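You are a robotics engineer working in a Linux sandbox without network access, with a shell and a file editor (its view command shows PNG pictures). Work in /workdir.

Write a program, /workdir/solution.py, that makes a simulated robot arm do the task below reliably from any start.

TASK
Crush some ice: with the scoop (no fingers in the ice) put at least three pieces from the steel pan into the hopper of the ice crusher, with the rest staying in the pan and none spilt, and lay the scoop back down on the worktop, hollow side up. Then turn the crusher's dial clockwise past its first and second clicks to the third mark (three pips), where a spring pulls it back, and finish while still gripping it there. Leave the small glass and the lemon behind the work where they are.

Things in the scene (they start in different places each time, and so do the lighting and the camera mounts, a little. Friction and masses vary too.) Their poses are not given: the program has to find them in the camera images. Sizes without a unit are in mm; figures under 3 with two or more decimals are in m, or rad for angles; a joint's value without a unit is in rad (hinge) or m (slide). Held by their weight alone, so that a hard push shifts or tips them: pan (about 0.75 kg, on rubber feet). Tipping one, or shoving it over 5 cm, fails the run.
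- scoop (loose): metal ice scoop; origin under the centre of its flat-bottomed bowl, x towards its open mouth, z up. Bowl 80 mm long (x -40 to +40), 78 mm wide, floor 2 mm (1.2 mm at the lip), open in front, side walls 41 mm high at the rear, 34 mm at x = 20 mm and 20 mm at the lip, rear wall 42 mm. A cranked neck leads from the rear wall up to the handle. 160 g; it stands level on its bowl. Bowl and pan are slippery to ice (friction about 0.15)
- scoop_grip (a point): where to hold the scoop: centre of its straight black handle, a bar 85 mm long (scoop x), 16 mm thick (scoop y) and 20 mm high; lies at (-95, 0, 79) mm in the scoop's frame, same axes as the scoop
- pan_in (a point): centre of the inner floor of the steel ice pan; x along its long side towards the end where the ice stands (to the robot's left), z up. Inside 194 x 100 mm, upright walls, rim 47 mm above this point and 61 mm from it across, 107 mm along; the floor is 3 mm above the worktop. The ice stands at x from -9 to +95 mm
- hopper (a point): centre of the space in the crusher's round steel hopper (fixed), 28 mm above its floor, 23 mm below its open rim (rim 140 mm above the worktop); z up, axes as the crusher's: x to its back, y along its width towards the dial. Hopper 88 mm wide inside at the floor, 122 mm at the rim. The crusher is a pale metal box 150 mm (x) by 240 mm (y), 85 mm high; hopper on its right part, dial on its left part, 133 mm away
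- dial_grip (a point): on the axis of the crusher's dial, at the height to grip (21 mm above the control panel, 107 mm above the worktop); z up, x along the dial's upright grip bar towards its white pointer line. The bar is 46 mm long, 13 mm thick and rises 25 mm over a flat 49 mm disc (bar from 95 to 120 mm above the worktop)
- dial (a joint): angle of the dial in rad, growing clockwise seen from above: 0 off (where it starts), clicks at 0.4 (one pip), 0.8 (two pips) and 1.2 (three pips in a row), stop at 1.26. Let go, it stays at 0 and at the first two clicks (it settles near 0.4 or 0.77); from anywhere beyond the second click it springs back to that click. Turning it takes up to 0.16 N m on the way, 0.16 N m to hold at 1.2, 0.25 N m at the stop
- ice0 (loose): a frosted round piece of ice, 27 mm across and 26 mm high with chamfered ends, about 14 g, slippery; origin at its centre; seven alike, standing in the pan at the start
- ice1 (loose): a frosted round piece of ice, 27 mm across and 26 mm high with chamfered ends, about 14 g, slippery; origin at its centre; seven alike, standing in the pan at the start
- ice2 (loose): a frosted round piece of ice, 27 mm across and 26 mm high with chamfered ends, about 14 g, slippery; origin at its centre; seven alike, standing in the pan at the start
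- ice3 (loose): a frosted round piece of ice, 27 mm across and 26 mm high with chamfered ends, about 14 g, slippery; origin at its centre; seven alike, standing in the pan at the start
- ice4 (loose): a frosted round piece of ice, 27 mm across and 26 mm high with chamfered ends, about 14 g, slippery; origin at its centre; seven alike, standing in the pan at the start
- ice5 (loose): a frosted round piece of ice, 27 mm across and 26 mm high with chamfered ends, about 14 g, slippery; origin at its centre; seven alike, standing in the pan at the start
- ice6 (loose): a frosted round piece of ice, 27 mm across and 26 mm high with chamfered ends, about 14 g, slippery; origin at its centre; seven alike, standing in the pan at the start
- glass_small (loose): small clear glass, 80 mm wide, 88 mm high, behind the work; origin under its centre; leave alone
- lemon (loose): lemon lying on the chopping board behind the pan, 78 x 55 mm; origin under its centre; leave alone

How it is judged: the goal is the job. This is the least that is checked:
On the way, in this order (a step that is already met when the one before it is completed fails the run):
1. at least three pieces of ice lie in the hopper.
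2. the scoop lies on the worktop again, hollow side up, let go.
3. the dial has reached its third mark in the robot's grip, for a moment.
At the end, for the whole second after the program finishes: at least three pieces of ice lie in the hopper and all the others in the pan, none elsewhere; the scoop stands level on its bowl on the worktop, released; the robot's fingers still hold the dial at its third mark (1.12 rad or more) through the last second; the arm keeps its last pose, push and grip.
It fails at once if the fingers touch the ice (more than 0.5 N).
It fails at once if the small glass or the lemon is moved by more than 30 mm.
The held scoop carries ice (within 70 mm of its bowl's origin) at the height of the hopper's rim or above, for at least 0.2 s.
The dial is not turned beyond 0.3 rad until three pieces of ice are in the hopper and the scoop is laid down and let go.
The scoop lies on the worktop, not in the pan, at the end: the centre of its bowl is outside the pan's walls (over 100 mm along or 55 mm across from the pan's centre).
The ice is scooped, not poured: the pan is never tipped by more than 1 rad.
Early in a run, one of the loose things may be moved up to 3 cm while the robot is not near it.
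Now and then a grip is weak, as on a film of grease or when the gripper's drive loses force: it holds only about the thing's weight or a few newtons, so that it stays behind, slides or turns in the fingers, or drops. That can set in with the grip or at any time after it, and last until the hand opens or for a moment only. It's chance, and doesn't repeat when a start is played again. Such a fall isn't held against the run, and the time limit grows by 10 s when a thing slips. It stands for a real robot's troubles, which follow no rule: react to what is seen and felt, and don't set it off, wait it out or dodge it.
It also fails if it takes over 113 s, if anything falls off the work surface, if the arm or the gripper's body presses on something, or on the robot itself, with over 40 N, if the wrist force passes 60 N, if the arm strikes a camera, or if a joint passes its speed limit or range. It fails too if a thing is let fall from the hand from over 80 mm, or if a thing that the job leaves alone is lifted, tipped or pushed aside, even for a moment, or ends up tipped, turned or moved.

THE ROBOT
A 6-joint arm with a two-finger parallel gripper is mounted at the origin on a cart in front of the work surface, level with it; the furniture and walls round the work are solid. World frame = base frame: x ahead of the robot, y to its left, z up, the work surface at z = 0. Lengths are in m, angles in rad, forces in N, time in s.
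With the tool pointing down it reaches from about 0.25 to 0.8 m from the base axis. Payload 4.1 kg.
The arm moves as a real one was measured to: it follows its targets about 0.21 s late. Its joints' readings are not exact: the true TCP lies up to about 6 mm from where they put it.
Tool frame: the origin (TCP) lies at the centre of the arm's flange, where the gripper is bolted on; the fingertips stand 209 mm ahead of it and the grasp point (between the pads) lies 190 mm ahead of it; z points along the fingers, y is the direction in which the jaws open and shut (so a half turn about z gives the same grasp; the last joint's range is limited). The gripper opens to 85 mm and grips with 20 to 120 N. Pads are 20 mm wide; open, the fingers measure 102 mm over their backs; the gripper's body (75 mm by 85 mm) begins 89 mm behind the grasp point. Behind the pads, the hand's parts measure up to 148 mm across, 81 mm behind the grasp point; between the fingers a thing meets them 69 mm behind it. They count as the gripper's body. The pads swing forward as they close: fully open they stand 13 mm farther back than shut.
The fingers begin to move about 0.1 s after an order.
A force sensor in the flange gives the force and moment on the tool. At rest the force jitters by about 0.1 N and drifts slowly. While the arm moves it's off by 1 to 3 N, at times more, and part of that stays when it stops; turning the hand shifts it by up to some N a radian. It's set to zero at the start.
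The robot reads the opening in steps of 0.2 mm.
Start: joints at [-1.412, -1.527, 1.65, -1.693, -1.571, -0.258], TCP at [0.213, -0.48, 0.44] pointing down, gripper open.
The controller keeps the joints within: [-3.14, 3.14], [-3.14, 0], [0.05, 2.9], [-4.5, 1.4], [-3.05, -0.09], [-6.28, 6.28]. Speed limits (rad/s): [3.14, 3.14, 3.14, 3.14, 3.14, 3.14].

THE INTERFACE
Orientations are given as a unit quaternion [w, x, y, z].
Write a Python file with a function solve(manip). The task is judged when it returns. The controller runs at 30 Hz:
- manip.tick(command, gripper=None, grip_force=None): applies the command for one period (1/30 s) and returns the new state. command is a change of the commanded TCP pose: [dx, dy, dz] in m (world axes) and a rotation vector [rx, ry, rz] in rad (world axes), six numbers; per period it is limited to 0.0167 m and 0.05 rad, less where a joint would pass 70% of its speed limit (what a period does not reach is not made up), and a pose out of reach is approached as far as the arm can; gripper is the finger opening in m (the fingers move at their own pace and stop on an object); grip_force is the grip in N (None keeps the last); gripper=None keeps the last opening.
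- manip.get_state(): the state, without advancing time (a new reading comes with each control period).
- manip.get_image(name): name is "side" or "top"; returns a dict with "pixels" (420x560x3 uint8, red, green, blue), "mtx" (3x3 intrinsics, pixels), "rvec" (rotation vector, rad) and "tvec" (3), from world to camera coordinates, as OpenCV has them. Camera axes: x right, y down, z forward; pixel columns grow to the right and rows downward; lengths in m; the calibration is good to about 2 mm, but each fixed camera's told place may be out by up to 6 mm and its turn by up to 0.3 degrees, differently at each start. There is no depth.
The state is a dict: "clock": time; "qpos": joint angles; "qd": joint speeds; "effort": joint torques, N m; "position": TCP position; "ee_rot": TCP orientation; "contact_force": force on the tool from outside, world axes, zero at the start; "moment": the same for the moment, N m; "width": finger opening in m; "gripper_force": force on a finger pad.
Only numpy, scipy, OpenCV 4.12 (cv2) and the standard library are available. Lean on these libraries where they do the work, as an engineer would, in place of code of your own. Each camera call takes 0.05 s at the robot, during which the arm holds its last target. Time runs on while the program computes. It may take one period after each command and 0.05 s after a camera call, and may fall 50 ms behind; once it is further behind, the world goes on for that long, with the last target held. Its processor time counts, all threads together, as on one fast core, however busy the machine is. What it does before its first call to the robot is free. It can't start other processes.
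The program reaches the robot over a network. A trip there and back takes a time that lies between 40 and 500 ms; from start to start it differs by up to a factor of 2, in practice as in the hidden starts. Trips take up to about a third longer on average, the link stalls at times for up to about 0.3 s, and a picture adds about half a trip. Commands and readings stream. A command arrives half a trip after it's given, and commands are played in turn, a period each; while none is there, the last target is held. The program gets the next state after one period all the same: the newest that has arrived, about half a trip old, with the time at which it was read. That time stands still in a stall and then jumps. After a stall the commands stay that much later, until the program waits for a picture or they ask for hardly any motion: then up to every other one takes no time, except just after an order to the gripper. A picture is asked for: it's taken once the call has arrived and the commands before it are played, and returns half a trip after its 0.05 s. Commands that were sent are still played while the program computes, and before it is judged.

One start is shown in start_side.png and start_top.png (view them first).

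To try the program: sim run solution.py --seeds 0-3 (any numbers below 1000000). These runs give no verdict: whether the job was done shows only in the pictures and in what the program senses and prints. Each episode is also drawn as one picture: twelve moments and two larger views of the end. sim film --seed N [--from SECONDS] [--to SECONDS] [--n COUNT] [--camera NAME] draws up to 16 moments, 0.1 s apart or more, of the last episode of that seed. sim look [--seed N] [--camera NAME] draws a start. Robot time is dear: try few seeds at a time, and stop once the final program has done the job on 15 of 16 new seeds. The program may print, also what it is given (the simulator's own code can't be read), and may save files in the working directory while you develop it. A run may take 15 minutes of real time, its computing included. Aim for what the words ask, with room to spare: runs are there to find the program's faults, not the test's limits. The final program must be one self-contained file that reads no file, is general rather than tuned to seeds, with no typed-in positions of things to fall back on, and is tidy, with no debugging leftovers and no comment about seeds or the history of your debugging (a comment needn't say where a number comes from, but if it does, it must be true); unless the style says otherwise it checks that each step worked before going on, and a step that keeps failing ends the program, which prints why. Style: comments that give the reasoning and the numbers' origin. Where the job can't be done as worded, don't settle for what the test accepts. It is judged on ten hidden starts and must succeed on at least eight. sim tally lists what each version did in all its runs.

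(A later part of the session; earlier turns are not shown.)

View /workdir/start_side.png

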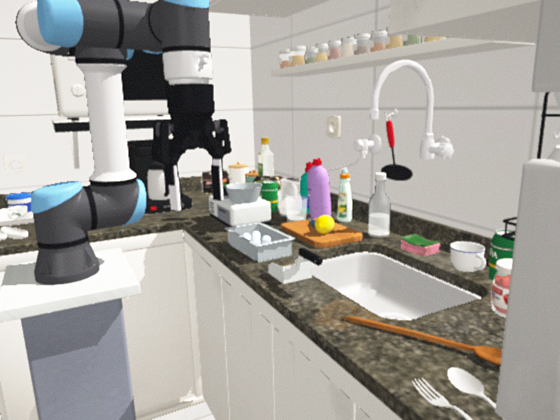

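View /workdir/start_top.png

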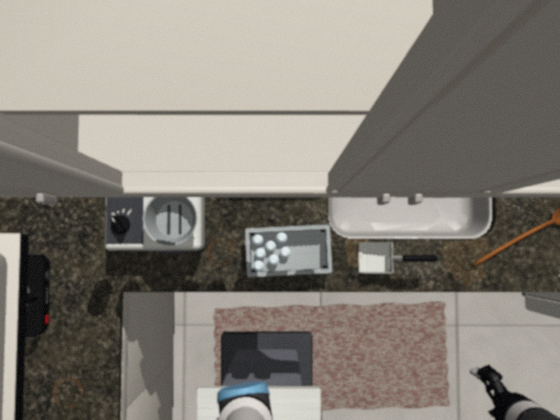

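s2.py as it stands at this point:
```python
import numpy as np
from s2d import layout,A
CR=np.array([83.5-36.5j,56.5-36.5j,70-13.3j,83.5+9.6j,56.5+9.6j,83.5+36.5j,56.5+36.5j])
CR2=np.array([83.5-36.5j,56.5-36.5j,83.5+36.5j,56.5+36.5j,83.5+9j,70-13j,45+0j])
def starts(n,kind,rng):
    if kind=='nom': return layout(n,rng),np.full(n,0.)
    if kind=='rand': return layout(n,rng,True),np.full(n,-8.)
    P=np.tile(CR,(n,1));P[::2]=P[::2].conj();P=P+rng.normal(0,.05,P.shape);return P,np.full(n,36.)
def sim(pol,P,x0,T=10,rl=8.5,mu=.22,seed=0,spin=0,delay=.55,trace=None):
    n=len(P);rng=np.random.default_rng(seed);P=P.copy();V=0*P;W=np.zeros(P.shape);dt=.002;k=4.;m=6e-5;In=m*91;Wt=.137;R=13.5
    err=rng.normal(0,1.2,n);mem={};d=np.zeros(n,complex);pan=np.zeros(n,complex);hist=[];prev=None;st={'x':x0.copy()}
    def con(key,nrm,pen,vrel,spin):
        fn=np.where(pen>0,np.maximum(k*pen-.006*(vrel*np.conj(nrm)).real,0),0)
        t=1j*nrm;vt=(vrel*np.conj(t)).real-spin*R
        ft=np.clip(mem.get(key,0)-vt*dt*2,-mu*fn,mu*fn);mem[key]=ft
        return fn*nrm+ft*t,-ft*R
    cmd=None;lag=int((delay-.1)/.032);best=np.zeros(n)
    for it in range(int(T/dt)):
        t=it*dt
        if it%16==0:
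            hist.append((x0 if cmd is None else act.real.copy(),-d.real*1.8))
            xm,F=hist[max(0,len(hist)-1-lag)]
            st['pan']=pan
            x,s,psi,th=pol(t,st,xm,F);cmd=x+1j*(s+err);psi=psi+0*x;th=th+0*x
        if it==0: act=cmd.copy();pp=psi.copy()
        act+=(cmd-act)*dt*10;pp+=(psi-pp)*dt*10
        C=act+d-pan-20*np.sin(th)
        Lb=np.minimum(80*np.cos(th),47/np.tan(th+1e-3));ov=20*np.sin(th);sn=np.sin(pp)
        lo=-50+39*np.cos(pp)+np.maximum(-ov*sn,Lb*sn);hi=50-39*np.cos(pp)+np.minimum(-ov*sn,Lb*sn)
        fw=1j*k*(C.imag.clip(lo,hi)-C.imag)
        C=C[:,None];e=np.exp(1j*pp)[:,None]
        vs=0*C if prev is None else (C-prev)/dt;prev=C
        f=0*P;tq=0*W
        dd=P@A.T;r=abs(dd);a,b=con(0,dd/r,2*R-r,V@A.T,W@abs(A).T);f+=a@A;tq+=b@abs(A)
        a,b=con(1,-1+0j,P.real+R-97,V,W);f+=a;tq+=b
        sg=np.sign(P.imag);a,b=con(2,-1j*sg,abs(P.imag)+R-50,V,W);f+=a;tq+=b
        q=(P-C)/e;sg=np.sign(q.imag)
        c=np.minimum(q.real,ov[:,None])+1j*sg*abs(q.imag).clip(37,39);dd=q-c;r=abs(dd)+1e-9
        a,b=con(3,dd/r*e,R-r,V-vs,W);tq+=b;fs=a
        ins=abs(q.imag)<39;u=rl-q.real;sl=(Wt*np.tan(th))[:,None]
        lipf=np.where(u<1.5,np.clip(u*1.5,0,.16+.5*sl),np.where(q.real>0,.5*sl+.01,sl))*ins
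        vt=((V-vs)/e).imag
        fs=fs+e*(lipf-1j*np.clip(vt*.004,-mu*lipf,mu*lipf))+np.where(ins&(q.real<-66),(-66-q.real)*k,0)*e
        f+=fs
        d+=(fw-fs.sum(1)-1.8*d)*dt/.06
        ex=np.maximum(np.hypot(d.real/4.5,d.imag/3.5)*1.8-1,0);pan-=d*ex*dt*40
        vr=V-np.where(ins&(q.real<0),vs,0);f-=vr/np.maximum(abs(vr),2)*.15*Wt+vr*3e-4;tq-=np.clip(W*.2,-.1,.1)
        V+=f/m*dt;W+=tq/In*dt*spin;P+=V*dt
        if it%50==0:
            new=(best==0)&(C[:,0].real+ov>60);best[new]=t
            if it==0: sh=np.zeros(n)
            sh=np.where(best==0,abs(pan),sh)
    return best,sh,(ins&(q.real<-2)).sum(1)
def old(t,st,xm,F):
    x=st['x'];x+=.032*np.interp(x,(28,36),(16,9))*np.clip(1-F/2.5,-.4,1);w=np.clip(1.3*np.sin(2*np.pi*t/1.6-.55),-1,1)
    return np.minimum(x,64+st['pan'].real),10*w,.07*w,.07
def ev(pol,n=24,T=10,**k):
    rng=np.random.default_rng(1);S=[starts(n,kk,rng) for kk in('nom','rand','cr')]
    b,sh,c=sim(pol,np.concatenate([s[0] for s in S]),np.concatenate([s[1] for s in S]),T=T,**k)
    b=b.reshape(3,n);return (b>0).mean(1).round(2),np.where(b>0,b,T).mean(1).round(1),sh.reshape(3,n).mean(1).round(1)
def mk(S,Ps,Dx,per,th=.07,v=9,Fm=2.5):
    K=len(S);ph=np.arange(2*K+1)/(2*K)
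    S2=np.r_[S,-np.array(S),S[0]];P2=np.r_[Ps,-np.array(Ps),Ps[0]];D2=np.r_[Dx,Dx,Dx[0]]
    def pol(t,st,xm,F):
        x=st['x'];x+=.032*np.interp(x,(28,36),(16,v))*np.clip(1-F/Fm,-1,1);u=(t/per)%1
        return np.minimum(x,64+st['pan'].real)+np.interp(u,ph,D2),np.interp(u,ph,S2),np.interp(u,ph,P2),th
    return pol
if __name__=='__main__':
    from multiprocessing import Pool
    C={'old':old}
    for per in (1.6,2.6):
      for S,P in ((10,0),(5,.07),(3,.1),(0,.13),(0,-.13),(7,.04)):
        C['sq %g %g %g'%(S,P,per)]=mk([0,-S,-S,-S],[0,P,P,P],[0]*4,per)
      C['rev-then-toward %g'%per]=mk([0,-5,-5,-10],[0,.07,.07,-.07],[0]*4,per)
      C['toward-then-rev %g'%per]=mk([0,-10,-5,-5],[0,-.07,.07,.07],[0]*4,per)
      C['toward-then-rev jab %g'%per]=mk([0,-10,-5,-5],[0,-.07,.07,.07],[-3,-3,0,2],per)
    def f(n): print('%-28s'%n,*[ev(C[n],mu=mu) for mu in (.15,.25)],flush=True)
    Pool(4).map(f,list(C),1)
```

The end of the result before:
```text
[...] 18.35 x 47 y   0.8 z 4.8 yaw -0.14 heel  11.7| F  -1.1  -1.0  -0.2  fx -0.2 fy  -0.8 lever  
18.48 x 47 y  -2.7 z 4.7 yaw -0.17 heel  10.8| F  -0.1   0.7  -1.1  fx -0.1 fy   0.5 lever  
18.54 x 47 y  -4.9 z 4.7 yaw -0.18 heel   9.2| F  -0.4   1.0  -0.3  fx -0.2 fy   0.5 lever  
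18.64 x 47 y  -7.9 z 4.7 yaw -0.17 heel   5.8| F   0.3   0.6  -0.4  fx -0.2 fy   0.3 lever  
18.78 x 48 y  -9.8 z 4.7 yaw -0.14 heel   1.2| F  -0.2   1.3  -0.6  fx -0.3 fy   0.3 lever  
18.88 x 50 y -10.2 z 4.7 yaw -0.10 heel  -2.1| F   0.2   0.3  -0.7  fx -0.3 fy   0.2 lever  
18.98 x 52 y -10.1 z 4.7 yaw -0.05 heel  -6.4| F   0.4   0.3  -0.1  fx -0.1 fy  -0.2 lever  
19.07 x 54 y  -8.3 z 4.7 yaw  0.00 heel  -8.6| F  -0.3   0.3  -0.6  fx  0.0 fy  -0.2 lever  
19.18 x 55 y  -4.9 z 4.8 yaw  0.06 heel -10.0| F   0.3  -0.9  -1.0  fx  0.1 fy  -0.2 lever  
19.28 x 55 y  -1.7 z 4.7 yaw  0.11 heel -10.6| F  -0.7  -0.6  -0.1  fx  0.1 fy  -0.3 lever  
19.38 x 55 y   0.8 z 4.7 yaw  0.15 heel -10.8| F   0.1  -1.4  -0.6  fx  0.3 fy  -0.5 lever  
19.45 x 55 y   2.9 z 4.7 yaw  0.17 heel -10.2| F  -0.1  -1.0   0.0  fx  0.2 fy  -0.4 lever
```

```bash
cd /workdir && sed -e 's/def sim(pol,P,x0,T=10,/def sim(pol,P,x0,T=10,e0=0,es=1.2,/' -e 's/err=rng.normal(0,1.2,n)/err=e0+rng.normal(0,es,n)/' -e 's/d.real\/4.5,d.imag\/3.5/d.real\/5.5,d.imag\/5/' s2.py > s3.py && cat > opt3.py <<'E'
from s3 import *
from multiprocessing import Pool
def cur(over=0,per=2.,A=.19,jab=2.5,Fm=2.5,v=9,amp=14.3):
    def pol(t,st,xm,F):
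        x=st['x'];x+=.032*np.interp(x,(28,36),(16,v))*np.clip(1-F/Fm,-1,1);ph=2*np.pi*t/per
        yaw=A*np.sin(ph);play=50-39*np.cos(yaw)+over;heel=80*np.sin(yaw)
        y=np.clip((amp+1.3*over)*np.sin(ph-1.1),max(heel,0)-play,min(heel,0)+play)
        return np.minimum(x,64+st['pan'].real)-jab*np.sin(2*(ph-1.1)),y,yaw,.07
    return pol
C=[(over,e0,mu) for mu in(.2,.35) for over in (0,1,2.5) for e0 in (0,1.5,3,5)]
def f(n):
    r=ev(cur(n[0]),mu=n[2],n=24,T=10,e0=n[1],es=.4);print(n,*r,flush=True)
if __name__=='__main__': Pool(4).map(f,C,1)
E
time OMP_NUM_THREADS=1 python3 opt3.py | sort
```

```text
(0, 0, 0.2) [1. 1. 1.] [5.3 6.2 3.1] [0.  0.1 0. ]
(0, 0, 0.35) [1.   0.96 1.  ] [5.5 6.6 4.8] [0.  0.1 3.4]
(0, 1.5, 0.2) [1. 1. 1.] [5.3 6.3 3.1] [0. 0. 0.]
(0, 1.5, 0.35) [1.   0.96 1.  ] [5.3 6.7 5.3] [0.  0.5 3.3]
(0, 3, 0.2) [1. 1. 1.] [5.1 6.2 3.1] [0.  0.6 0.3]
(0, 3, 0.35) [1.   0.96 1.  ] [5.2 6.9 5.5] [0.  0.9 3. ]
(0, 5, 0.2) [1. 1. 1.] [5.2 6.2 3.7] [1.1 1.6 3.2]
(0, 5, 0.35) [1.   0.79 0.96] [5.2 7.2 6. ] [1.  2.3 4.7]
(1, 0, 0.2) [1. 1. 1.] [5.2 6.2 3.1] [0. 0. 0.]
(1, 0, 0.35) [1.   0.88 1.  ] [5.4 6.7 4.4] [0.  0.3 2.8]
(1, 1.5, 0.2) [1. 1. 1.] [5.3 6.2 3.1] [0.  0.1 0. ]
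(1, 1.5, 0.35) [1.   0.92 1.  ] [5.3 6.7 4.8] [0.  0.2 1.7]
(1, 3, 0.2) [1. 1. 1.] [5.2 6.2 3.1] [0.1 0.5 0.2]
(1, 3, 0.35) [1.   0.88 1.  ] [5.2 6.9 4.7] [0.1 1.1 1.7]
(1, 5, 0.2) [1. 1. 1.] [5.2 6.2 3.3] [2.  2.4 2.3]
(1, 5, 0.35) [1.   0.96 1.  ] [5.2 6.8 4.1] [2.  3.1 2.8]
(2.5, 0, 0.2) [1. 1. 1.] [5.2 6.2 3.1] [0. 0. 0.]
(2.5, 0, 0.35) [1.   0.96 1.  ] [5.3 6.7 4.4] [0.  0.1 1.4]
(2.5, 1.5, 0.2) [1. 1. 1.] [5.3 6.1 3.1] [0.2 0.3 0.2]
(2.5, 1.5, 0.35) [1.   0.92 1.  ] [5.2 6.6 3.8] [0.1 0.6 0.9]
(2.5, 3, 0.2) [1. 1. 1.] [5.2 6.2 3.1] [1.4 1.8 1.5]
(2.5, 3, 0.35) [1.   0.96 1.  ] [5.2 6.5 3.6] [1.4 2.1 2. ]
(2.5, 5, 0.2) [1. 1. 1.] [5.2 6.2 3.1] [3.4 3.8 3.5]
(2.5, 5, 0.35) [1.   0.96 1.  ] [5.2 6.6 3.4] [3.4 4.1 3.7]

real	0m10.388s
user	0m40.715s
sys	0m0.055s
```

```bash
cd /workdir && cat > s4.py <<'E'
import numpy as np
from s2 import starts,A
def sim(policy,P,x0,T=22,rl=8.5,mu=.3,seed=0,es=2.5,delay=.55,lipmax=.16):
    n=len(P);rng=np.random.default_rng(seed);P=P.copy();V=0*P;dt=.002;k=4.;m=6e-5;Wt=.137;R=13.5;th=.07
    err=rng.normal(0,es,n);ex=rng.normal(0,1.,n);ey=rng.normal(0,.015,n);Fm=rng.uniform(5.5,8,n)
    mem={};d=np.zeros(n,complex);pz=np.zeros(n,complex);pa=np.zeros(n);hist=[];prev=None
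    def con(key,nrm,pen,vrel,mu=mu):
        fn=np.where(pen>0,np.maximum(k*pen-.006*(vrel*np.conj(nrm)).real,0),0)
        t=1j*nrm;vt=(vrel*np.conj(t)).real
        ft=np.clip(mem.get(key,0)-vt*dt*2,-mu*fn,mu*fn);mem[key]=ft
        return fn*nrm+ft*t
    class O: pass
    obs=[O() for _ in range(n)];gens=[policy(o,x) for o,x in zip(obs,x0)]
    cmd=x0-5j;psi=np.zeros(n);act=cmd.copy();pp=psi.copy();done=np.zeros(n);res=np.zeros((n,4));lag=int((delay-.1)/.034)
    corners=np.array([39j,-39j,-80+39j,-80-39j]);mx=np.zeros(n)
    for it in range(int(T/dt)):
        if it%17==0:
            hist.append(-d*1.8);F=hist[max(0,len(hist)-1-lag)]
            for i,(o,g) in enumerate(zip(obs,gens)):
                if done[i]: continue
                o.F=F[i];o.pan=(pz[i],pa[i]);o.err=err[i];o.P=P[i]
                try: cmd[i],psi[i]=next(g)
                except StopIteration:
                    done[i]=it*dt;res[i]=(it*dt,abs(pz[i]),C[i,0].real,(ins[i]&(q[i].real<-2)).sum())
            if done.all():break
        act+=(cmd-act)*dt*10;pp+=(psi-pp)*dt*10
        w=np.exp(1j*pa);C=((act+ex+1j*err+d-pz)/w)[:,None];e=np.exp(1j*(pp+ey-pa))[:,None]
        cs=C+e*corners
        if prev is None: prev=cs
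        vc=(cs-prev)/dt;prev=cs;vs=vc[:,:2].mean(1)[:,None]
        fw=con(5,-1j*np.sign(cs.imag),abs(cs.imag)-50,vc*0+vc.real,.15)
        dd=P@A.T;r=abs(dd);f=con(0,dd/r,2*R-r,V@A.T)@A
        f+=con(1,-1+0j,P.real+R-97,V);f+=con(2,-1j*np.sign(P.imag),abs(P.imag)+R-50,V)
        q=(P-C)/e;sg=np.sign(q.imag)
        c=np.minimum(q.real,1.4)+1j*sg*abs(q.imag).clip(37,39);dd=q-c;r=abs(dd)+1e-9
        fs=con(3,dd/r*e,R-r,V-np.where(sg>0,vc[:,:1],vc[:,1:2]))
        ins=abs(q.imag)<39;u=rl-q.real;sl=Wt*th
        lipf=np.where(u<1.5,np.clip(u*1.5,0,lipmax),np.where(q.real>0,.5*sl+.01,sl))*ins
        vt=((V-vs)/e).imag
        fs=fs+e*(lipf-1j*np.clip(vt*.004,-mu*lipf,mu*lipf))+np.where(ins&(q.real<-66),(-66-q.real)*k,0)*e
        f+=fs
        Fp=fs.sum(1)-fw.sum(1);Mp=(np.conj(P)*fs).imag.sum(1)-(np.conj(cs)*fw).imag.sum(1)
        d+=(-Fp*w-1.8*d)*dt/.06
        mem['F']=mem.get('F',0)*.9+.1*Fp;mem['M']=mem.get('M',0)*.9+.1*Mp
        s=np.hypot(abs(mem['F']),mem['M']/80)/Fm;e_=np.maximum(s-1,0)*dt*25
        pz+=mem['F']*w*e_;pa+=mem['M']/80**2*e_
        vr=V-np.where(ins&(q.real<0),vs,0);f-=vr/np.maximum(abs(vr),2)*.15*Wt+vr*3e-4
        V+=f/m*dt;P+=V*dt
    nd=done==0;res[nd]=np.c_[np.full(n,T),abs(pz),C[:,0].real,(ins&(q.real<-2)).sum(1)][nd]
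    return res
DT=.034
def mk(over=0,half=30,A=.19,jab=2.5,Fm=2.5,v=9,touch=False,look=None,back=0,lock=None,amp=14.3,lead=1.1):
    def weave(tick):
        ph=np.pi*tick/half;yaw=A*np.sin(ph);play=50-39*np.cos(yaw)+over;heel=80*np.sin(yaw)
        return -jab*np.sin(2*(ph-lead))+1j*np.clip((amp+1.3*over)*np.sin(ph-lead),max(heel,0)-play,min(heel,0)+play),yaw
    def policy(o,x):
        pan=(0j,0.);trim=-o.err*.85 if touch else 0
        def W(c,yaw): return pan[0]+np.exp(1j*pan[1])*c+1j*trim,yaw+pan[1]
        def go(a,b,n):
            for s in np.linspace(0,1,n): yield a[0]+(b[0]-a[0])*s,a[1]+(b[1]-a[1])*s
        c,yaw=weave(0);cur=W(x+c,yaw);yield from go((x-5j,0),cur,9)
        load=0
        for tick in range(1,16*half+1):
            Fx=(o.F/np.exp(1j*pan[1])).real
            x+=DT*np.interp(x,(28,36),(16,v))*np.clip(1-Fx/Fm,-1,1)
            load+=DT*(abs(o.F)>4 and Fx>1.2)
            c,yaw=weave(tick);cur=W(x+c,yaw);yield cur
            if tick%half==0 and (x>56 or (look and x>look) or (lock and load>lock)):
                for _ in range(7): yield cur
                new=o.pan
                for _ in range(8): yield cur
                shift=((new[0]-pan[0])/np.exp(1j*pan[1])).real;moved=abs(new[0]-pan[0])+50*abs(new[1]-pan[1]);x-=shift;pan=new;load=0
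                if x>54 or abs(pan[0])>30: break
                if moved>4: x-=back
                c,yaw=weave(tick);yield from go(cur,W(x+c,yaw),9)
        y=.9*weave(tick)[0].imag;yield from go(cur,W(x+1j*y,0),9)
        while x<75 and (o.F/np.exp(1j*pan[1])).real<2.5:
            x+=DT*np.interp(x,(62,68),(11,7));yield W(x+1j*y,0)
    return policy
def ev(pol,n=60,**k):
    rng=np.random.default_rng(1);S=[starts(m,kk,rng) for kk,m in(('nom',n),('rand',n),('cr',n//2))]
    r=sim(pol,np.concatenate([s[0] for s in S]),np.concatenate([np.maximum(s[1],-8.) for s in S]),**k)
    return '>=3: %.2f  0: %.2f  t %.1f  shift mean %.1f >4 %.2f >15 %.2f max %.0f'%((r[:,3]>=3).mean(),(r[:,3]==0).mean(),r[:,0].mean(),r[:,1].mean(),(r[:,1]>4).mean(),(r[:,1]>15).mean(),r[:,1].max())
def batch(C,envs):
    from multiprocessing import Pool
    global _f
    def _f(a): return ev(mk(**a[0]),**a[1])
    _f.__qualname__='_f'
    J=[(c,e) for c in C for e in envs];R=Pool(4).map(_f,J,1)
    for (c,e),r in zip(J,R): print('%-55s %-28s'%(str(c).replace("'",''),str(e).replace("'",'')),r)
if __name__=='__main__':
    batch([{}],[dict(mu=m,lipmax=l) for m in(.2,.3,.4,.5) for l in(.16,.5)])
E
time OMP_NUM_THREADS=1 python3 s4.py
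```

```text
{}                                                      {mu: 0.2, lipmax: 0.16}      >=3: 0.99  0: 0.00  t 8.8  shift mean 0.9 >4 0.10 >15 0.00 max 12
{}                                                      {mu: 0.2, lipmax: 0.5}       >=3: 0.99  0: 0.00  t 9.3  shift mean 1.7 >4 0.19 >15 0.01 max 21
{}                                                      {mu: 0.3, lipmax: 0.16}      >=3: 0.92  0: 0.00  t 10.0  shift mean 3.5 >4 0.21 >15 0.07 max 42
{}                                                      {mu: 0.3, lipmax: 0.5}       >=3: 0.95  0: 0.00  t 10.6  shift mean 4.0 >4 0.34 >15 0.07 max 41
{}                                                      {mu: 0.4, lipmax: 0.16}      >=3: 0.94  0: 0.00  t 11.0  shift mean 4.9 >4 0.25 >15 0.12 max 42
{}                                                      {mu: 0.4, lipmax: 0.5}       >=3: 0.93  0: 0.00  t 11.5  shift mean 5.3 >4 0.33 >15 0.13 max 35
{}                                                      {mu: 0.5, lipmax: 0.16}      >=3: 0.79  0: 0.06  t 12.0  shift mean 5.3 >4 0.35 >15 0.17 max 31
{}                                                      {mu: 0.5, lipmax: 0.5}       >=3: 0.72  0: 0.06  t 12.5  shift mean 5.9 >4 0.41 >15 0.17 max 31

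real	0m10.805s
user	0m38.624s
sys	0m0.113s
```

```bash
cd /workdir && cat > o4.py <<'E'
from s4 import *
C=[{},dict(touch=1),dict(over=1.5),dict(over=3),dict(touch=1,over=1.5),dict(look=36),dict(lock=.3),dict(lock=.3,back=4),dict(lock=.3,back=8),dict(lock=.3,back=14),dict(lock=.3,back=8,touch=1,over=1.5),dict(lock=.3,touch=1,over=1.5),dict(lock=.3,over=1.5),dict(lock=.3,back=8,over=1.5),dict(jab=4),dict(jab=4,touch=1),dict(v=6),dict(v=6,touch=1),dict(Fm=1.5),dict(half=40),dict(A=.14),dict(A=.24),dict(lead=.8),dict(lead=1.4)]
batch(C,[dict(mu=.3,lipmax=.5),dict(mu=.42,lipmax=.3)])
E
time OMP_NUM_THREADS=1 python3 o4.py
```

```text
{}                                                      {mu: 0.3, lipmax: 0.5}       >=3: 0.95  0: 0.00  t 10.6  shift mean 4.0 >4 0.34 >15 0.07 max 41
{}                                                      {mu: 0.42, lipmax: 0.3}      >=3: 0.93  0: 0.00  t 11.3  shift mean 4.8 >4 0.29 >15 0.12 max 43
{touch: 1}                                              {mu: 0.3, lipmax: 0.5}       >=3: 0.97  0: 0.00  t 10.1  shift mean 3.1 >4 0.28 >15 0.05 max 32
{touch: 1}                                              {mu: 0.42, lipmax: 0.3}      >=3: 0.97  0: 0.00  t 11.1  shift mean 4.2 >4 0.27 >15 0.13 max 37
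{over: 1.5}                                             {mu: 0.3, lipmax: 0.5}       >=3: 0.93  0: 0.00  t 10.9  shift mean 4.9 >4 0.31 >15 0.11 max 35
{over: 1.5}                                             {mu: 0.42, lipmax: 0.3}      >=3: 0.91  0: 0.00  t 11.3  shift mean 5.6 >4 0.29 >15 0.16 max 39
{over: 3}                                               {mu: 0.3, lipmax: 0.5}       >=3: 0.91  0: 0.00  t 11.9  shift mean 7.4 >4 0.41 >15 0.20 max 37
{over: 3}                                               {mu: 0.42, lipmax: 0.3}      >=3: 0.91  0: 0.00  t 11.4  shift mean 6.9 >4 0.33 >15 0.17 max 44
{touch: 1, over: 1.5}                                   {mu: 0.3, lipmax: 0.5}       >=3: 0.97  0: 0.00  t 10.4  shift mean 3.5 >4 0.25 >15 0.07 max 33
{touch: 1, over: 1.5}                                   {mu: 0.42, lipmax: 0.3}      >=3: 0.97  0: 0.00  t 11.3  shift mean 4.8 >4 0.24 >15 0.15 max 33
{look: 36}                                              {mu: 0.3, lipmax: 0.5}       >=3: 0.88  0: 0.01  t 13.2  shift mean 3.9 >4 0.27 >15 0.10 max 33
{look: 36}                                              {mu: 0.42, lipmax: 0.3}      >=3: 0.78  0: 0.01  t 14.4  shift mean 5.3 >4 0.27 >15 0.18 max 35
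{lock: 0.3}                                             {mu: 0.3, lipmax: 0.5}       >=3: 0.87  0: 0.00  t 11.4  shift mean 5.9 >4 0.35 >15 0.15 max 38
{lock: 0.3}                                             {mu: 0.42, lipmax: 0.3}      >=3: 0.80  0: 0.01  t 12.3  shift mean 7.2 >4 0.31 >15 0.21 max 38
{lock: 0.3, back: 4}                                    {mu: 0.3, lipmax: 0.5}       >=3: 0.85  0: 0.00  t 11.7  shift mean 5.9 >4 0.35 >15 0.16 max 37
{lock: 0.3, back: 4}                                    {mu: 0.42, lipmax: 0.3}      >=3: 0.80  0: 0.05  t 12.5  shift mean 6.7 >4 0.31 >15 0.19 max 37
{lock: 0.3, back: 8}                                    {mu: 0.3, lipmax: 0.5}       >=3: 0.87  0: 0.02  t 12.1  shift mean 5.7 >4 0.35 >15 0.17 max 35
{lock: 0.3, back: 8}                                    {mu: 0.42, lipmax: 0.3}      >=3: 0.77  0: 0.07  t 12.7  shift mean 5.9 >4 0.31 >15 0.20 max 34
{lock: 0.3, back: 14}                                   {mu: 0.3, lipmax: 0.5}       >=3: 0.95  0: 0.00  t 11.8  shift mean 4.2 >4 0.33 >15 0.09 max 29
{lock: 0.3, back: 14}                                   {mu: 0.42, lipmax: 0.3}      >=3: 0.82  0: 0.01  t 12.5  shift mean 5.5 >4 0.31 >15 0.15 max 33
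{lock: 0.3, back: 8, touch: 1, over: 1.5}               {mu: 0.3, lipmax: 0.5}       >=3: 0.97  0: 0.00  t 10.9  shift mean 3.1 >4 0.25 >15 0.07 max 28
{lock: 0.3, back: 8, touch: 1, over: 1.5}               {mu: 0.42, lipmax: 0.3}      >=3: 0.84  0: 0.00  t 12.2  shift mean 5.1 >4 0.25 >15 0.19 max 33
{lock: 0.3, touch: 1, over: 1.5}                        {mu: 0.3, lipmax: 0.5}       >=3: 0.89  0: 0.00  t 10.9  shift mean 4.2 >4 0.25 >15 0.11 max 32
{lock: 0.3, touch: 1, over: 1.5}                        {mu: 0.42, lipmax: 0.3}      >=3: 0.95  0: 0.00  t 11.6  shift mean 4.6 >4 0.25 >15 0.15 max 36
{lock: 0.3, over: 1.5}                                  {mu: 0.3, lipmax: 0.5}       >=3: 0.91  0: 0.00  t 11.2  shift mean 5.3 >4 0.32 >15 0.14 max 36
{lock: 0.3, over: 1.5}                                  {mu: 0.42, lipmax: 0.3}      >=3: 0.83  0: 0.00  t 12.2  shift mean 6.7 >4 0.30 >15 0.19 max 39
{lock: 0.3, back: 8, over: 1.5}                         {mu: 0.3, lipmax: 0.5}       >=3: 0.91  0: 0.02  t 11.8  shift mean 5.1 >4 0.33 >15 0.11 max 35
{lock: 0.3, back: 8, over: 1.5}                         {mu: 0.42, lipmax: 0.3}      >=3: 0.80  0: 0.02  t 12.4  shift mean 5.8 >4 0.30 >15 0.17 max 36
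{jab: 4}                                                {mu: 0.3, lipmax: 0.5}       >=3: 0.97  0: 0.00  t 10.4  shift mean 3.3 >4 0.31 >15 0.02 max 30
{jab: 4}                                                {mu: 0.42, lipmax: 0.3}      >=3: 0.96  0: 0.00  t 11.2  shift mean 4.5 >4 0.29 >15 0.11 max 38
{jab: 4, touch: 1}                                      {mu: 0.3, lipmax: 0.5}       >=3: 0.97  0: 0.00  t 9.5  shift mean 1.9 >4 0.18 >15 0.02 max 21
{jab: 4, touch: 1}                                      {mu: 0.42, lipmax: 0.3}      >=3: 0.98  0: 0.00  t 10.7  shift mean 3.6 >4 0.25 >15 0.09 max 23
{v: 6}                                                  {mu: 0.3, lipmax: 0.5}       >=3: 0.93  0: 0.00  t 14.1  shift mean 6.7 >4 0.43 >15 0.15 max 34
{v: 6}                                                  {mu: 0.42, lipmax: 0.3}      >=3: 0.93  0: 0.00  t 13.3  shift mean 4.6 >4 0.29 >15 0.13 max 33
{v: 6, touch: 1}                                        {mu: 0.3, lipmax: 0.5}       >=3: 0.95  0: 0.00  t 14.2  shift mean 6.7 >4 0.45 >15 0.16 max 31
{v: 6, touch: 1}                                        {mu: 0.42, lipmax: 0.3}      >=3: 0.93  0: 0.00  t 13.0  shift mean 4.5 >4 0.31 >15 0.14 max 27
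{Fm: 1.5}                                               {mu: 0.3, lipmax: 0.5}       >=3: 0.90  0: 0.01  t 13.5  shift mean 2.7 >4 0.33 >15 0.00 max 11
{Fm: 1.5}                                               {mu: 0.42, lipmax: 0.3}      >=3: 0.84  0: 0.03  t 12.3  shift mean 2.3 >4 0.29 >15 0.01 max 18
{half: 40}                                              {mu: 0.3, lipmax: 0.5}       >=3: 0.95  0: 0.00  t 10.0  shift mean 2.3 >4 0.21 >15 0.02 max 34
{half: 40}                                              {mu: 0.42, lipmax: 0.3}      >=3: 0.97  0: 0.00  t 11.9  shift mean 5.0 >4 0.34 >15 0.13 max 40
{A: 0.14}                                               {mu: 0.3, lipmax: 0.5}       >=3: 0.92  0: 0.00  t 10.5  shift mean 3.5 >4 0.27 >15 0.05 max 41
{A: 0.14}                                               {mu: 0.42, lipmax: 0.3}      >=3: 0.93  0: 0.00  t 10.9  shift mean 4.2 >4 0.29 >15 0.11 max 42
{A: 0.24}                                               {mu: 0.3, lipmax: 0.5}       >=3: 0.93  0: 0.00  t 11.2  shift mean 5.7 >4 0.31 >15 0.17 max 37
{A: 0.24}                                               {mu: 0.42, lipmax: 0.3}      >=3: 0.91  0: 0.00  t 11.7  shift mean 5.3 >4 0.32 >15 0.17 max 41
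{lead: 0.8}                                             {mu: 0.3, lipmax: 0.5}       >=3: 0.96  0: 0.00  t 10.7  shift mean 4.3 >4 0.29 >15 0.13 max 35
{lead: 0.8}                                             {mu: 0.42, lipmax: 0.3}      >=3: 0.89  0: 0.00  t 11.5  shift mean 4.5 >4 0.30 >15 0.14 max 32
{lead: 1.4}                                             {mu: 0.3, lipmax: 0.5}       >=3: 0.96  0: 0.00  t 10.8  shift mean 4.4 >4 0.35 >15 0.07 max 36
{lead: 1.4}                                             {mu: 0.42, lipmax: 0.3}      >=3: 0.89  0: 0.00  t 11.8  shift mean 6.4 >4 0.29 >15 0.21 max 36

real	1m8.028s
user	4m26.906s
sys	0m0.124s
```

```bash
cd /workdir && sed -i 's/amp=14.3,lead=1.1)/amp=14.3,lead=1.1,jph=2.2,goal=54)/; s/return -jab\*np.sin(2\*(ph-lead))/return -jab*np.sin(2*ph-jph)/; s/(x>56 or/(x>goal+2 or/; s/if x>54 or/if x>goal or/' s4.py && cat > o5.py <<'E'
from s4 import *
from multiprocessing import Pool
import sys
names='over half A jab Fm v amp lead jph goal'.split()
m=np.array([0,34,.17,4.5,2.3,10,14.3,1.1,2.2,53]);s=np.array([.8,6,.035,1.8,.5,2,3,.3,.6,2.5])
def cost(a):
    p,seed,touch=a;k=dict(zip(names,p));k['half']=int(np.clip(k['half'],24,50));k['Fm']=max(k['Fm'],1.);k['v']=max(k['v'],4)
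    c=0
    for env in(dict(mu=.3,lipmax=.5),dict(mu=.42,lipmax=.3)):
        rng=np.random.default_rng(seed);S=[starts(n,kk,rng) for kk,n in(('nom',50),('rand',50),('cr',24))]
        r=sim(mk(touch=touch,**k),np.concatenate([s[0] for s in S]),np.concatenate([s[1] for s in S]),seed=seed,T=19,**env)
        c+=10*(r[:,3]<3).mean()+10*np.mean((r[:,1]/25)**2)+.12*r[:,0].mean()
    return c/2
if __name__=='__main__':
    rng=np.random.default_rng(0);pool=Pool(4)
    for g in range(8):
        X=m+s*rng.standard_normal((40,len(m)));X[0]=m
        c=np.array(pool.map(cost,[(x,g,0) for x in X],1));E=X[np.argsort(c)[:9]]
        m=E.mean(0);s=.6*s+.4*E.std(0)*1.15;print(g,c[0].round(2),np.sort(c)[:3].round(2),dict(zip(names,m.round(2).tolist())),flush=True)
    print(s.round(2))
E
time OMP_NUM_THREADS=1 python3 o5.py
```

```text
0 2.76 [1.55 1.8  1.81] {'over': 0.15, 'half': 33.76, 'A': 0.17, 'jab': 4.16, 'Fm': 2.51, 'v': 9.62, 'amp': 14.76, 'lead': 1.07, 'jph': 2.12, 'goal': 56.36}
1 2.26 [1.83 1.91 2.11] {'over': 0.44, 'half': 34.3, 'A': 0.18, 'jab': 4.98, 'Fm': 2.71, 'v': 9.39, 'amp': 14.61, 'lead': 1.14, 'jph': 2.24, 'goal': 56.76}
2 1.94 [1.74 1.81 1.82] {'over': 0.5, 'half': 34.05, 'A': 0.17, 'jab': 5.71, 'Fm': 2.61, 'v': 9.51, 'amp': 13.95, 'lead': 1.14, 'jph': 2.21, 'goal': 57.87}
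3 1.81 [1.76 1.81 1.83] {'over': 0.71, 'half': 34.72, 'A': 0.18, 'jab': 5.75, 'Fm': 2.75, 'v': 9.5, 'amp': 14.09, 'lead': 1.03, 'jph': 2.33, 'goal': 58.21}
4 1.69 [1.54 1.59 1.64] {'over': 0.64, 'half': 35.05, 'A': 0.2, 'jab': 5.43, 'Fm': 2.59, 'v': 10.24, 'amp': 12.74, 'lead': 1.04, 'jph': 2.24, 'goal': 58.05}
5 1.54 [1.44 1.51 1.54] {'over': 1.01, 'half': 35.82, 'A': 0.19, 'jab': 5.56, 'Fm': 2.45, 'v': 11.24, 'amp': 13.44, 'lead': 1.05, 'jph': 2.34, 'goal': 57.93}
6 1.56 [1.49 1.53 1.56] {'over': 1.12, 'half': 36.84, 'A': 0.2, 'jab': 5.04, 'Fm': 2.34, 'v': 11.34, 'amp': 12.92, 'lead': 1.03, 'jph': 2.17, 'goal': 58.61}
7 1.72 [1.49 1.49 1.53] {'over': 1.09, 'half': 35.25, 'A': 0.2, 'jab': 5.54, 'Fm': 2.11, 'v': 12.55, 'amp': 13.79, 'lead': 0.99, 'jph': 2.31, 'goal': 58.59}
[0.72 3.76 0.02 1.08 0.27 1.94 1.82 0.14 0.27 1.31]

real	11m2.048s
user	42m55.887s
sys	0m0.387s
```

```bash
cd /workdir && sed -i 's/jph=2.2,goal=54)/jph=2.2,goal=54,cap=99,stop=30)/; s/            load+=DT/            x=min(x,cap);load+=DT/; s/abs(pan\[0\])>30/abs(pan[0])>stop/' s4.py && cat > o6.py <<'E'
from s4 import *
B=dict(over=1,half=35,jab=5.3,v=11,amp=13.3,lead=1.05,jph=2.2,goal=58,Fm=2.4)
import s4
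_mk=s4.mk
s4.mk=lambda base=1,**k:_mk(**{**(B if base else {}),**k})
C=[dict(base=0),{},dict(cap=62),dict(cap=62,touch=1),dict(cap=62,over=0,amp=14.3),dict(cap=60,goal=56),dict(cap=62,jab=4.3),dict(cap=62,Fm=2),dict(cap=62,stop=15)]
batch(C,[dict(mu=.2,lipmax=.5,n=240),dict(mu=.3,lipmax=.5,n=240),dict(mu=.42,lipmax=.3,n=240),dict(mu=.3,lipmax=.5,n=240,delay=.9)])
E
time OMP_NUM_THREADS=1 python3 o6.py
```

```text
{base: 0}                                               {mu: 0.2, lipmax: 0.5, n: 240} >=3: 0.98  0: 0.00  t 9.4  shift mean 1.9 >4 0.19 >15 0.01 max 39
{base: 0}                                               {mu: 0.3, lipmax: 0.5, n: 240} >=3: 0.96  0: 0.00  t 10.5  shift mean 3.7 >4 0.31 >15 0.06 max 41
{base: 0}                                               {mu: 0.42, lipmax: 0.3, n: 240} >=3: 0.94  0: 0.00  t 11.4  shift mean 5.0 >4 0.32 >15 0.13 max 39
{base: 0}                                               {mu: 0.3, lipmax: 0.5, n: 240, delay: 0.9} >=3: 0.90  0: 0.00  t 10.9  shift mean 5.5 >4 0.30 >15 0.15 max 45
{}                                                      {mu: 0.2, lipmax: 0.5, n: 240} >=3: 1.00  0: 0.00  t 8.3  shift mean 0.8 >4 0.06 >15 0.00 max 15
{}                                                      {mu: 0.3, lipmax: 0.5, n: 240} >=3: 1.00  0: 0.00  t 8.7  shift mean 1.4 >4 0.13 >15 0.01 max 17
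{}                                                      {mu: 0.42, lipmax: 0.3, n: 240} >=3: 0.96  0: 0.00  t 10.1  shift mean 4.1 >4 0.30 >15 0.09 max 33
{}                                                      {mu: 0.3, lipmax: 0.5, n: 240, delay: 0.9} >=3: 0.98  0: 0.00  t 10.6  shift mean 3.4 >4 0.27 >15 0.07 max 27
{cap: 62}                                               {mu: 0.2, lipmax: 0.5, n: 240} >=3: 1.00  0: 0.00  t 8.8  shift mean 0.8 >4 0.06 >15 0.00 max 16
{cap: 62}                                               {mu: 0.3, lipmax: 0.5, n: 240} >=3: 1.00  0: 0.00  t 9.3  shift mean 1.4 >4 0.13 >15 0.01 max 17
{cap: 62}                                               {mu: 0.42, lipmax: 0.3, n: 240} >=3: 0.97  0: 0.00  t 10.9  shift mean 4.0 >4 0.30 >15 0.09 max 31
{cap: 62}                                               {mu: 0.3, lipmax: 0.5, n: 240, delay: 0.9} >=3: 0.98  0: 0.00  t 11.1  shift mean 3.3 >4 0.26 >15 0.07 max 27
{cap: 62, touch: 1}                                     {mu: 0.2, lipmax: 0.5, n: 240} >=3: 1.00  0: 0.00  t 8.6  shift mean 0.3 >4 0.01 >15 0.00 max 5
{cap: 62, touch: 1}                                     {mu: 0.3, lipmax: 0.5, n: 240} >=3: 1.00  0: 0.00  t 9.1  shift mean 0.8 >4 0.07 >15 0.00 max 9
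{cap: 62, touch: 1}                                     {mu: 0.42, lipmax: 0.3, n: 240} >=3: 0.96  0: 0.00  t 10.8  shift mean 3.6 >4 0.26 >15 0.09 max 34
{cap: 62, touch: 1}                                     {mu: 0.3, lipmax: 0.5, n: 240, delay: 0.9} >=3: 0.98  0: 0.00  t 10.8  shift mean 2.7 >4 0.21 >15 0.07 max 25
{cap: 62, over: 0, amp: 14.3}                           {mu: 0.2, lipmax: 0.5, n: 240} >=3: 1.00  0: 0.00  t 8.8  shift mean 0.7 >4 0.05 >15 0.00 max 31
{cap: 62, over: 0, amp: 14.3}                           {mu: 0.3, lipmax: 0.5, n: 240} >=3: 0.99  0: 0.00  t 9.5  shift mean 1.5 >4 0.14 >15 0.01 max 27
{cap: 62, over: 0, amp: 14.3}                           {mu: 0.42, lipmax: 0.3, n: 240} >=3: 0.98  0: 0.00  t 10.9  shift mean 3.7 >4 0.33 >15 0.06 max 29
{cap: 62, over: 0, amp: 14.3}                           {mu: 0.3, lipmax: 0.5, n: 240, delay: 0.9} >=3: 0.97  0: 0.00  t 11.2  shift mean 3.5 >4 0.26 >15 0.08 max 35
{cap: 60, goal: 56}                                     {mu: 0.2, lipmax: 0.5, n: 240} >=3: 1.00  0: 0.00  t 8.7  shift mean 0.8 >4 0.06 >15 0.00 max 16
{cap: 60, goal: 56}                                     {mu: 0.3, lipmax: 0.5, n: 240} >=3: 0.99  0: 0.00  t 9.2  shift mean 1.4 >4 0.12 >15 0.00 max 18
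{cap: 60, goal: 56}                                     {mu: 0.42, lipmax: 0.3, n: 240} >=3: 0.96  0: 0.00  t 10.8  shift mean 4.0 >4 0.30 >15 0.08 max 31
{cap: 60, goal: 56}                                     {mu: 0.3, lipmax: 0.5, n: 240, delay: 0.9} >=3: 0.97  0: 0.00  t 11.0  shift mean 3.2 >4 0.24 >15 0.09 max 27
{cap: 62, jab: 4.3}                                     {mu: 0.2, lipmax: 0.5, n: 240} >=3: 1.00  0: 0.00  t 8.7  shift mean 0.8 >4 0.07 >15 0.00 max 9
{cap: 62, jab: 4.3}                                     {mu: 0.3, lipmax: 0.5, n: 240} >=3: 0.99  0: 0.00  t 9.3  shift mean 1.4 >4 0.12 >15 0.01 max 20
{cap: 62, jab: 4.3}                                     {mu: 0.42, lipmax: 0.3, n: 240} >=3: 0.99  0: 0.00  t 10.9  shift mean 3.7 >4 0.30 >15 0.06 max 32
{cap: 62, jab: 4.3}                                     {mu: 0.3, lipmax: 0.5, n: 240, delay: 0.9} >=3: 0.93  0: 0.00  t 11.1  shift mean 3.7 >4 0.24 >15 0.09 max 40
{cap: 62, Fm: 2}                                        {mu: 0.2, lipmax: 0.5, n: 240} >=3: 1.00  0: 0.00  t 9.0  shift mean 0.8 >4 0.06 >15 0.00 max 9
{cap: 62, Fm: 2}                                        {mu: 0.3, lipmax: 0.5, n: 240} >=3: 0.99  0: 0.00  t 9.7  shift mean 1.5 >4 0.13 >15 0.00 max 21
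{cap: 62, Fm: 2}                                        {mu: 0.42, lipmax: 0.3, n: 240} >=3: 0.97  0: 0.00  t 11.2  shift mean 3.2 >4 0.30 >15 0.03 max 24
{cap: 62, Fm: 2}                                        {mu: 0.3, lipmax: 0.5, n: 240, delay: 0.9} >=3: 0.94  0: 0.00  t 11.6  shift mean 2.9 >4 0.24 >15 0.05 max 28
{cap: 62, stop: 15}                                     {mu: 0.2, lipmax: 0.5, n: 240} >=3: 1.00  0: 0.00  t 8.8  shift mean 0.8 >4 0.06 >15 0.00 max 16
{cap: 62, stop: 15}                                     {mu: 0.3, lipmax: 0.5, n: 240} >=3: 1.00  0: 0.00  t 9.3  shift mean 1.4 >4 0.13 >15 0.01 max 17
{cap: 62, stop: 15}                                     {mu: 0.42, lipmax: 0.3, n: 240} >=3: 0.96  0: 0.00  t 10.8  shift mean 3.9 >4 0.30 >15 0.09 max 29
{cap: 62, stop: 15}                                     {mu: 0.3, lipmax: 0.5, n: 240, delay: 0.9} >=3: 0.97  0: 0.00  t 10.9  shift mean 3.2 >4 0.26 >15 0.07 max 24

real	2m11.462s
user	7m59.066s
sys	0m18.494s
```

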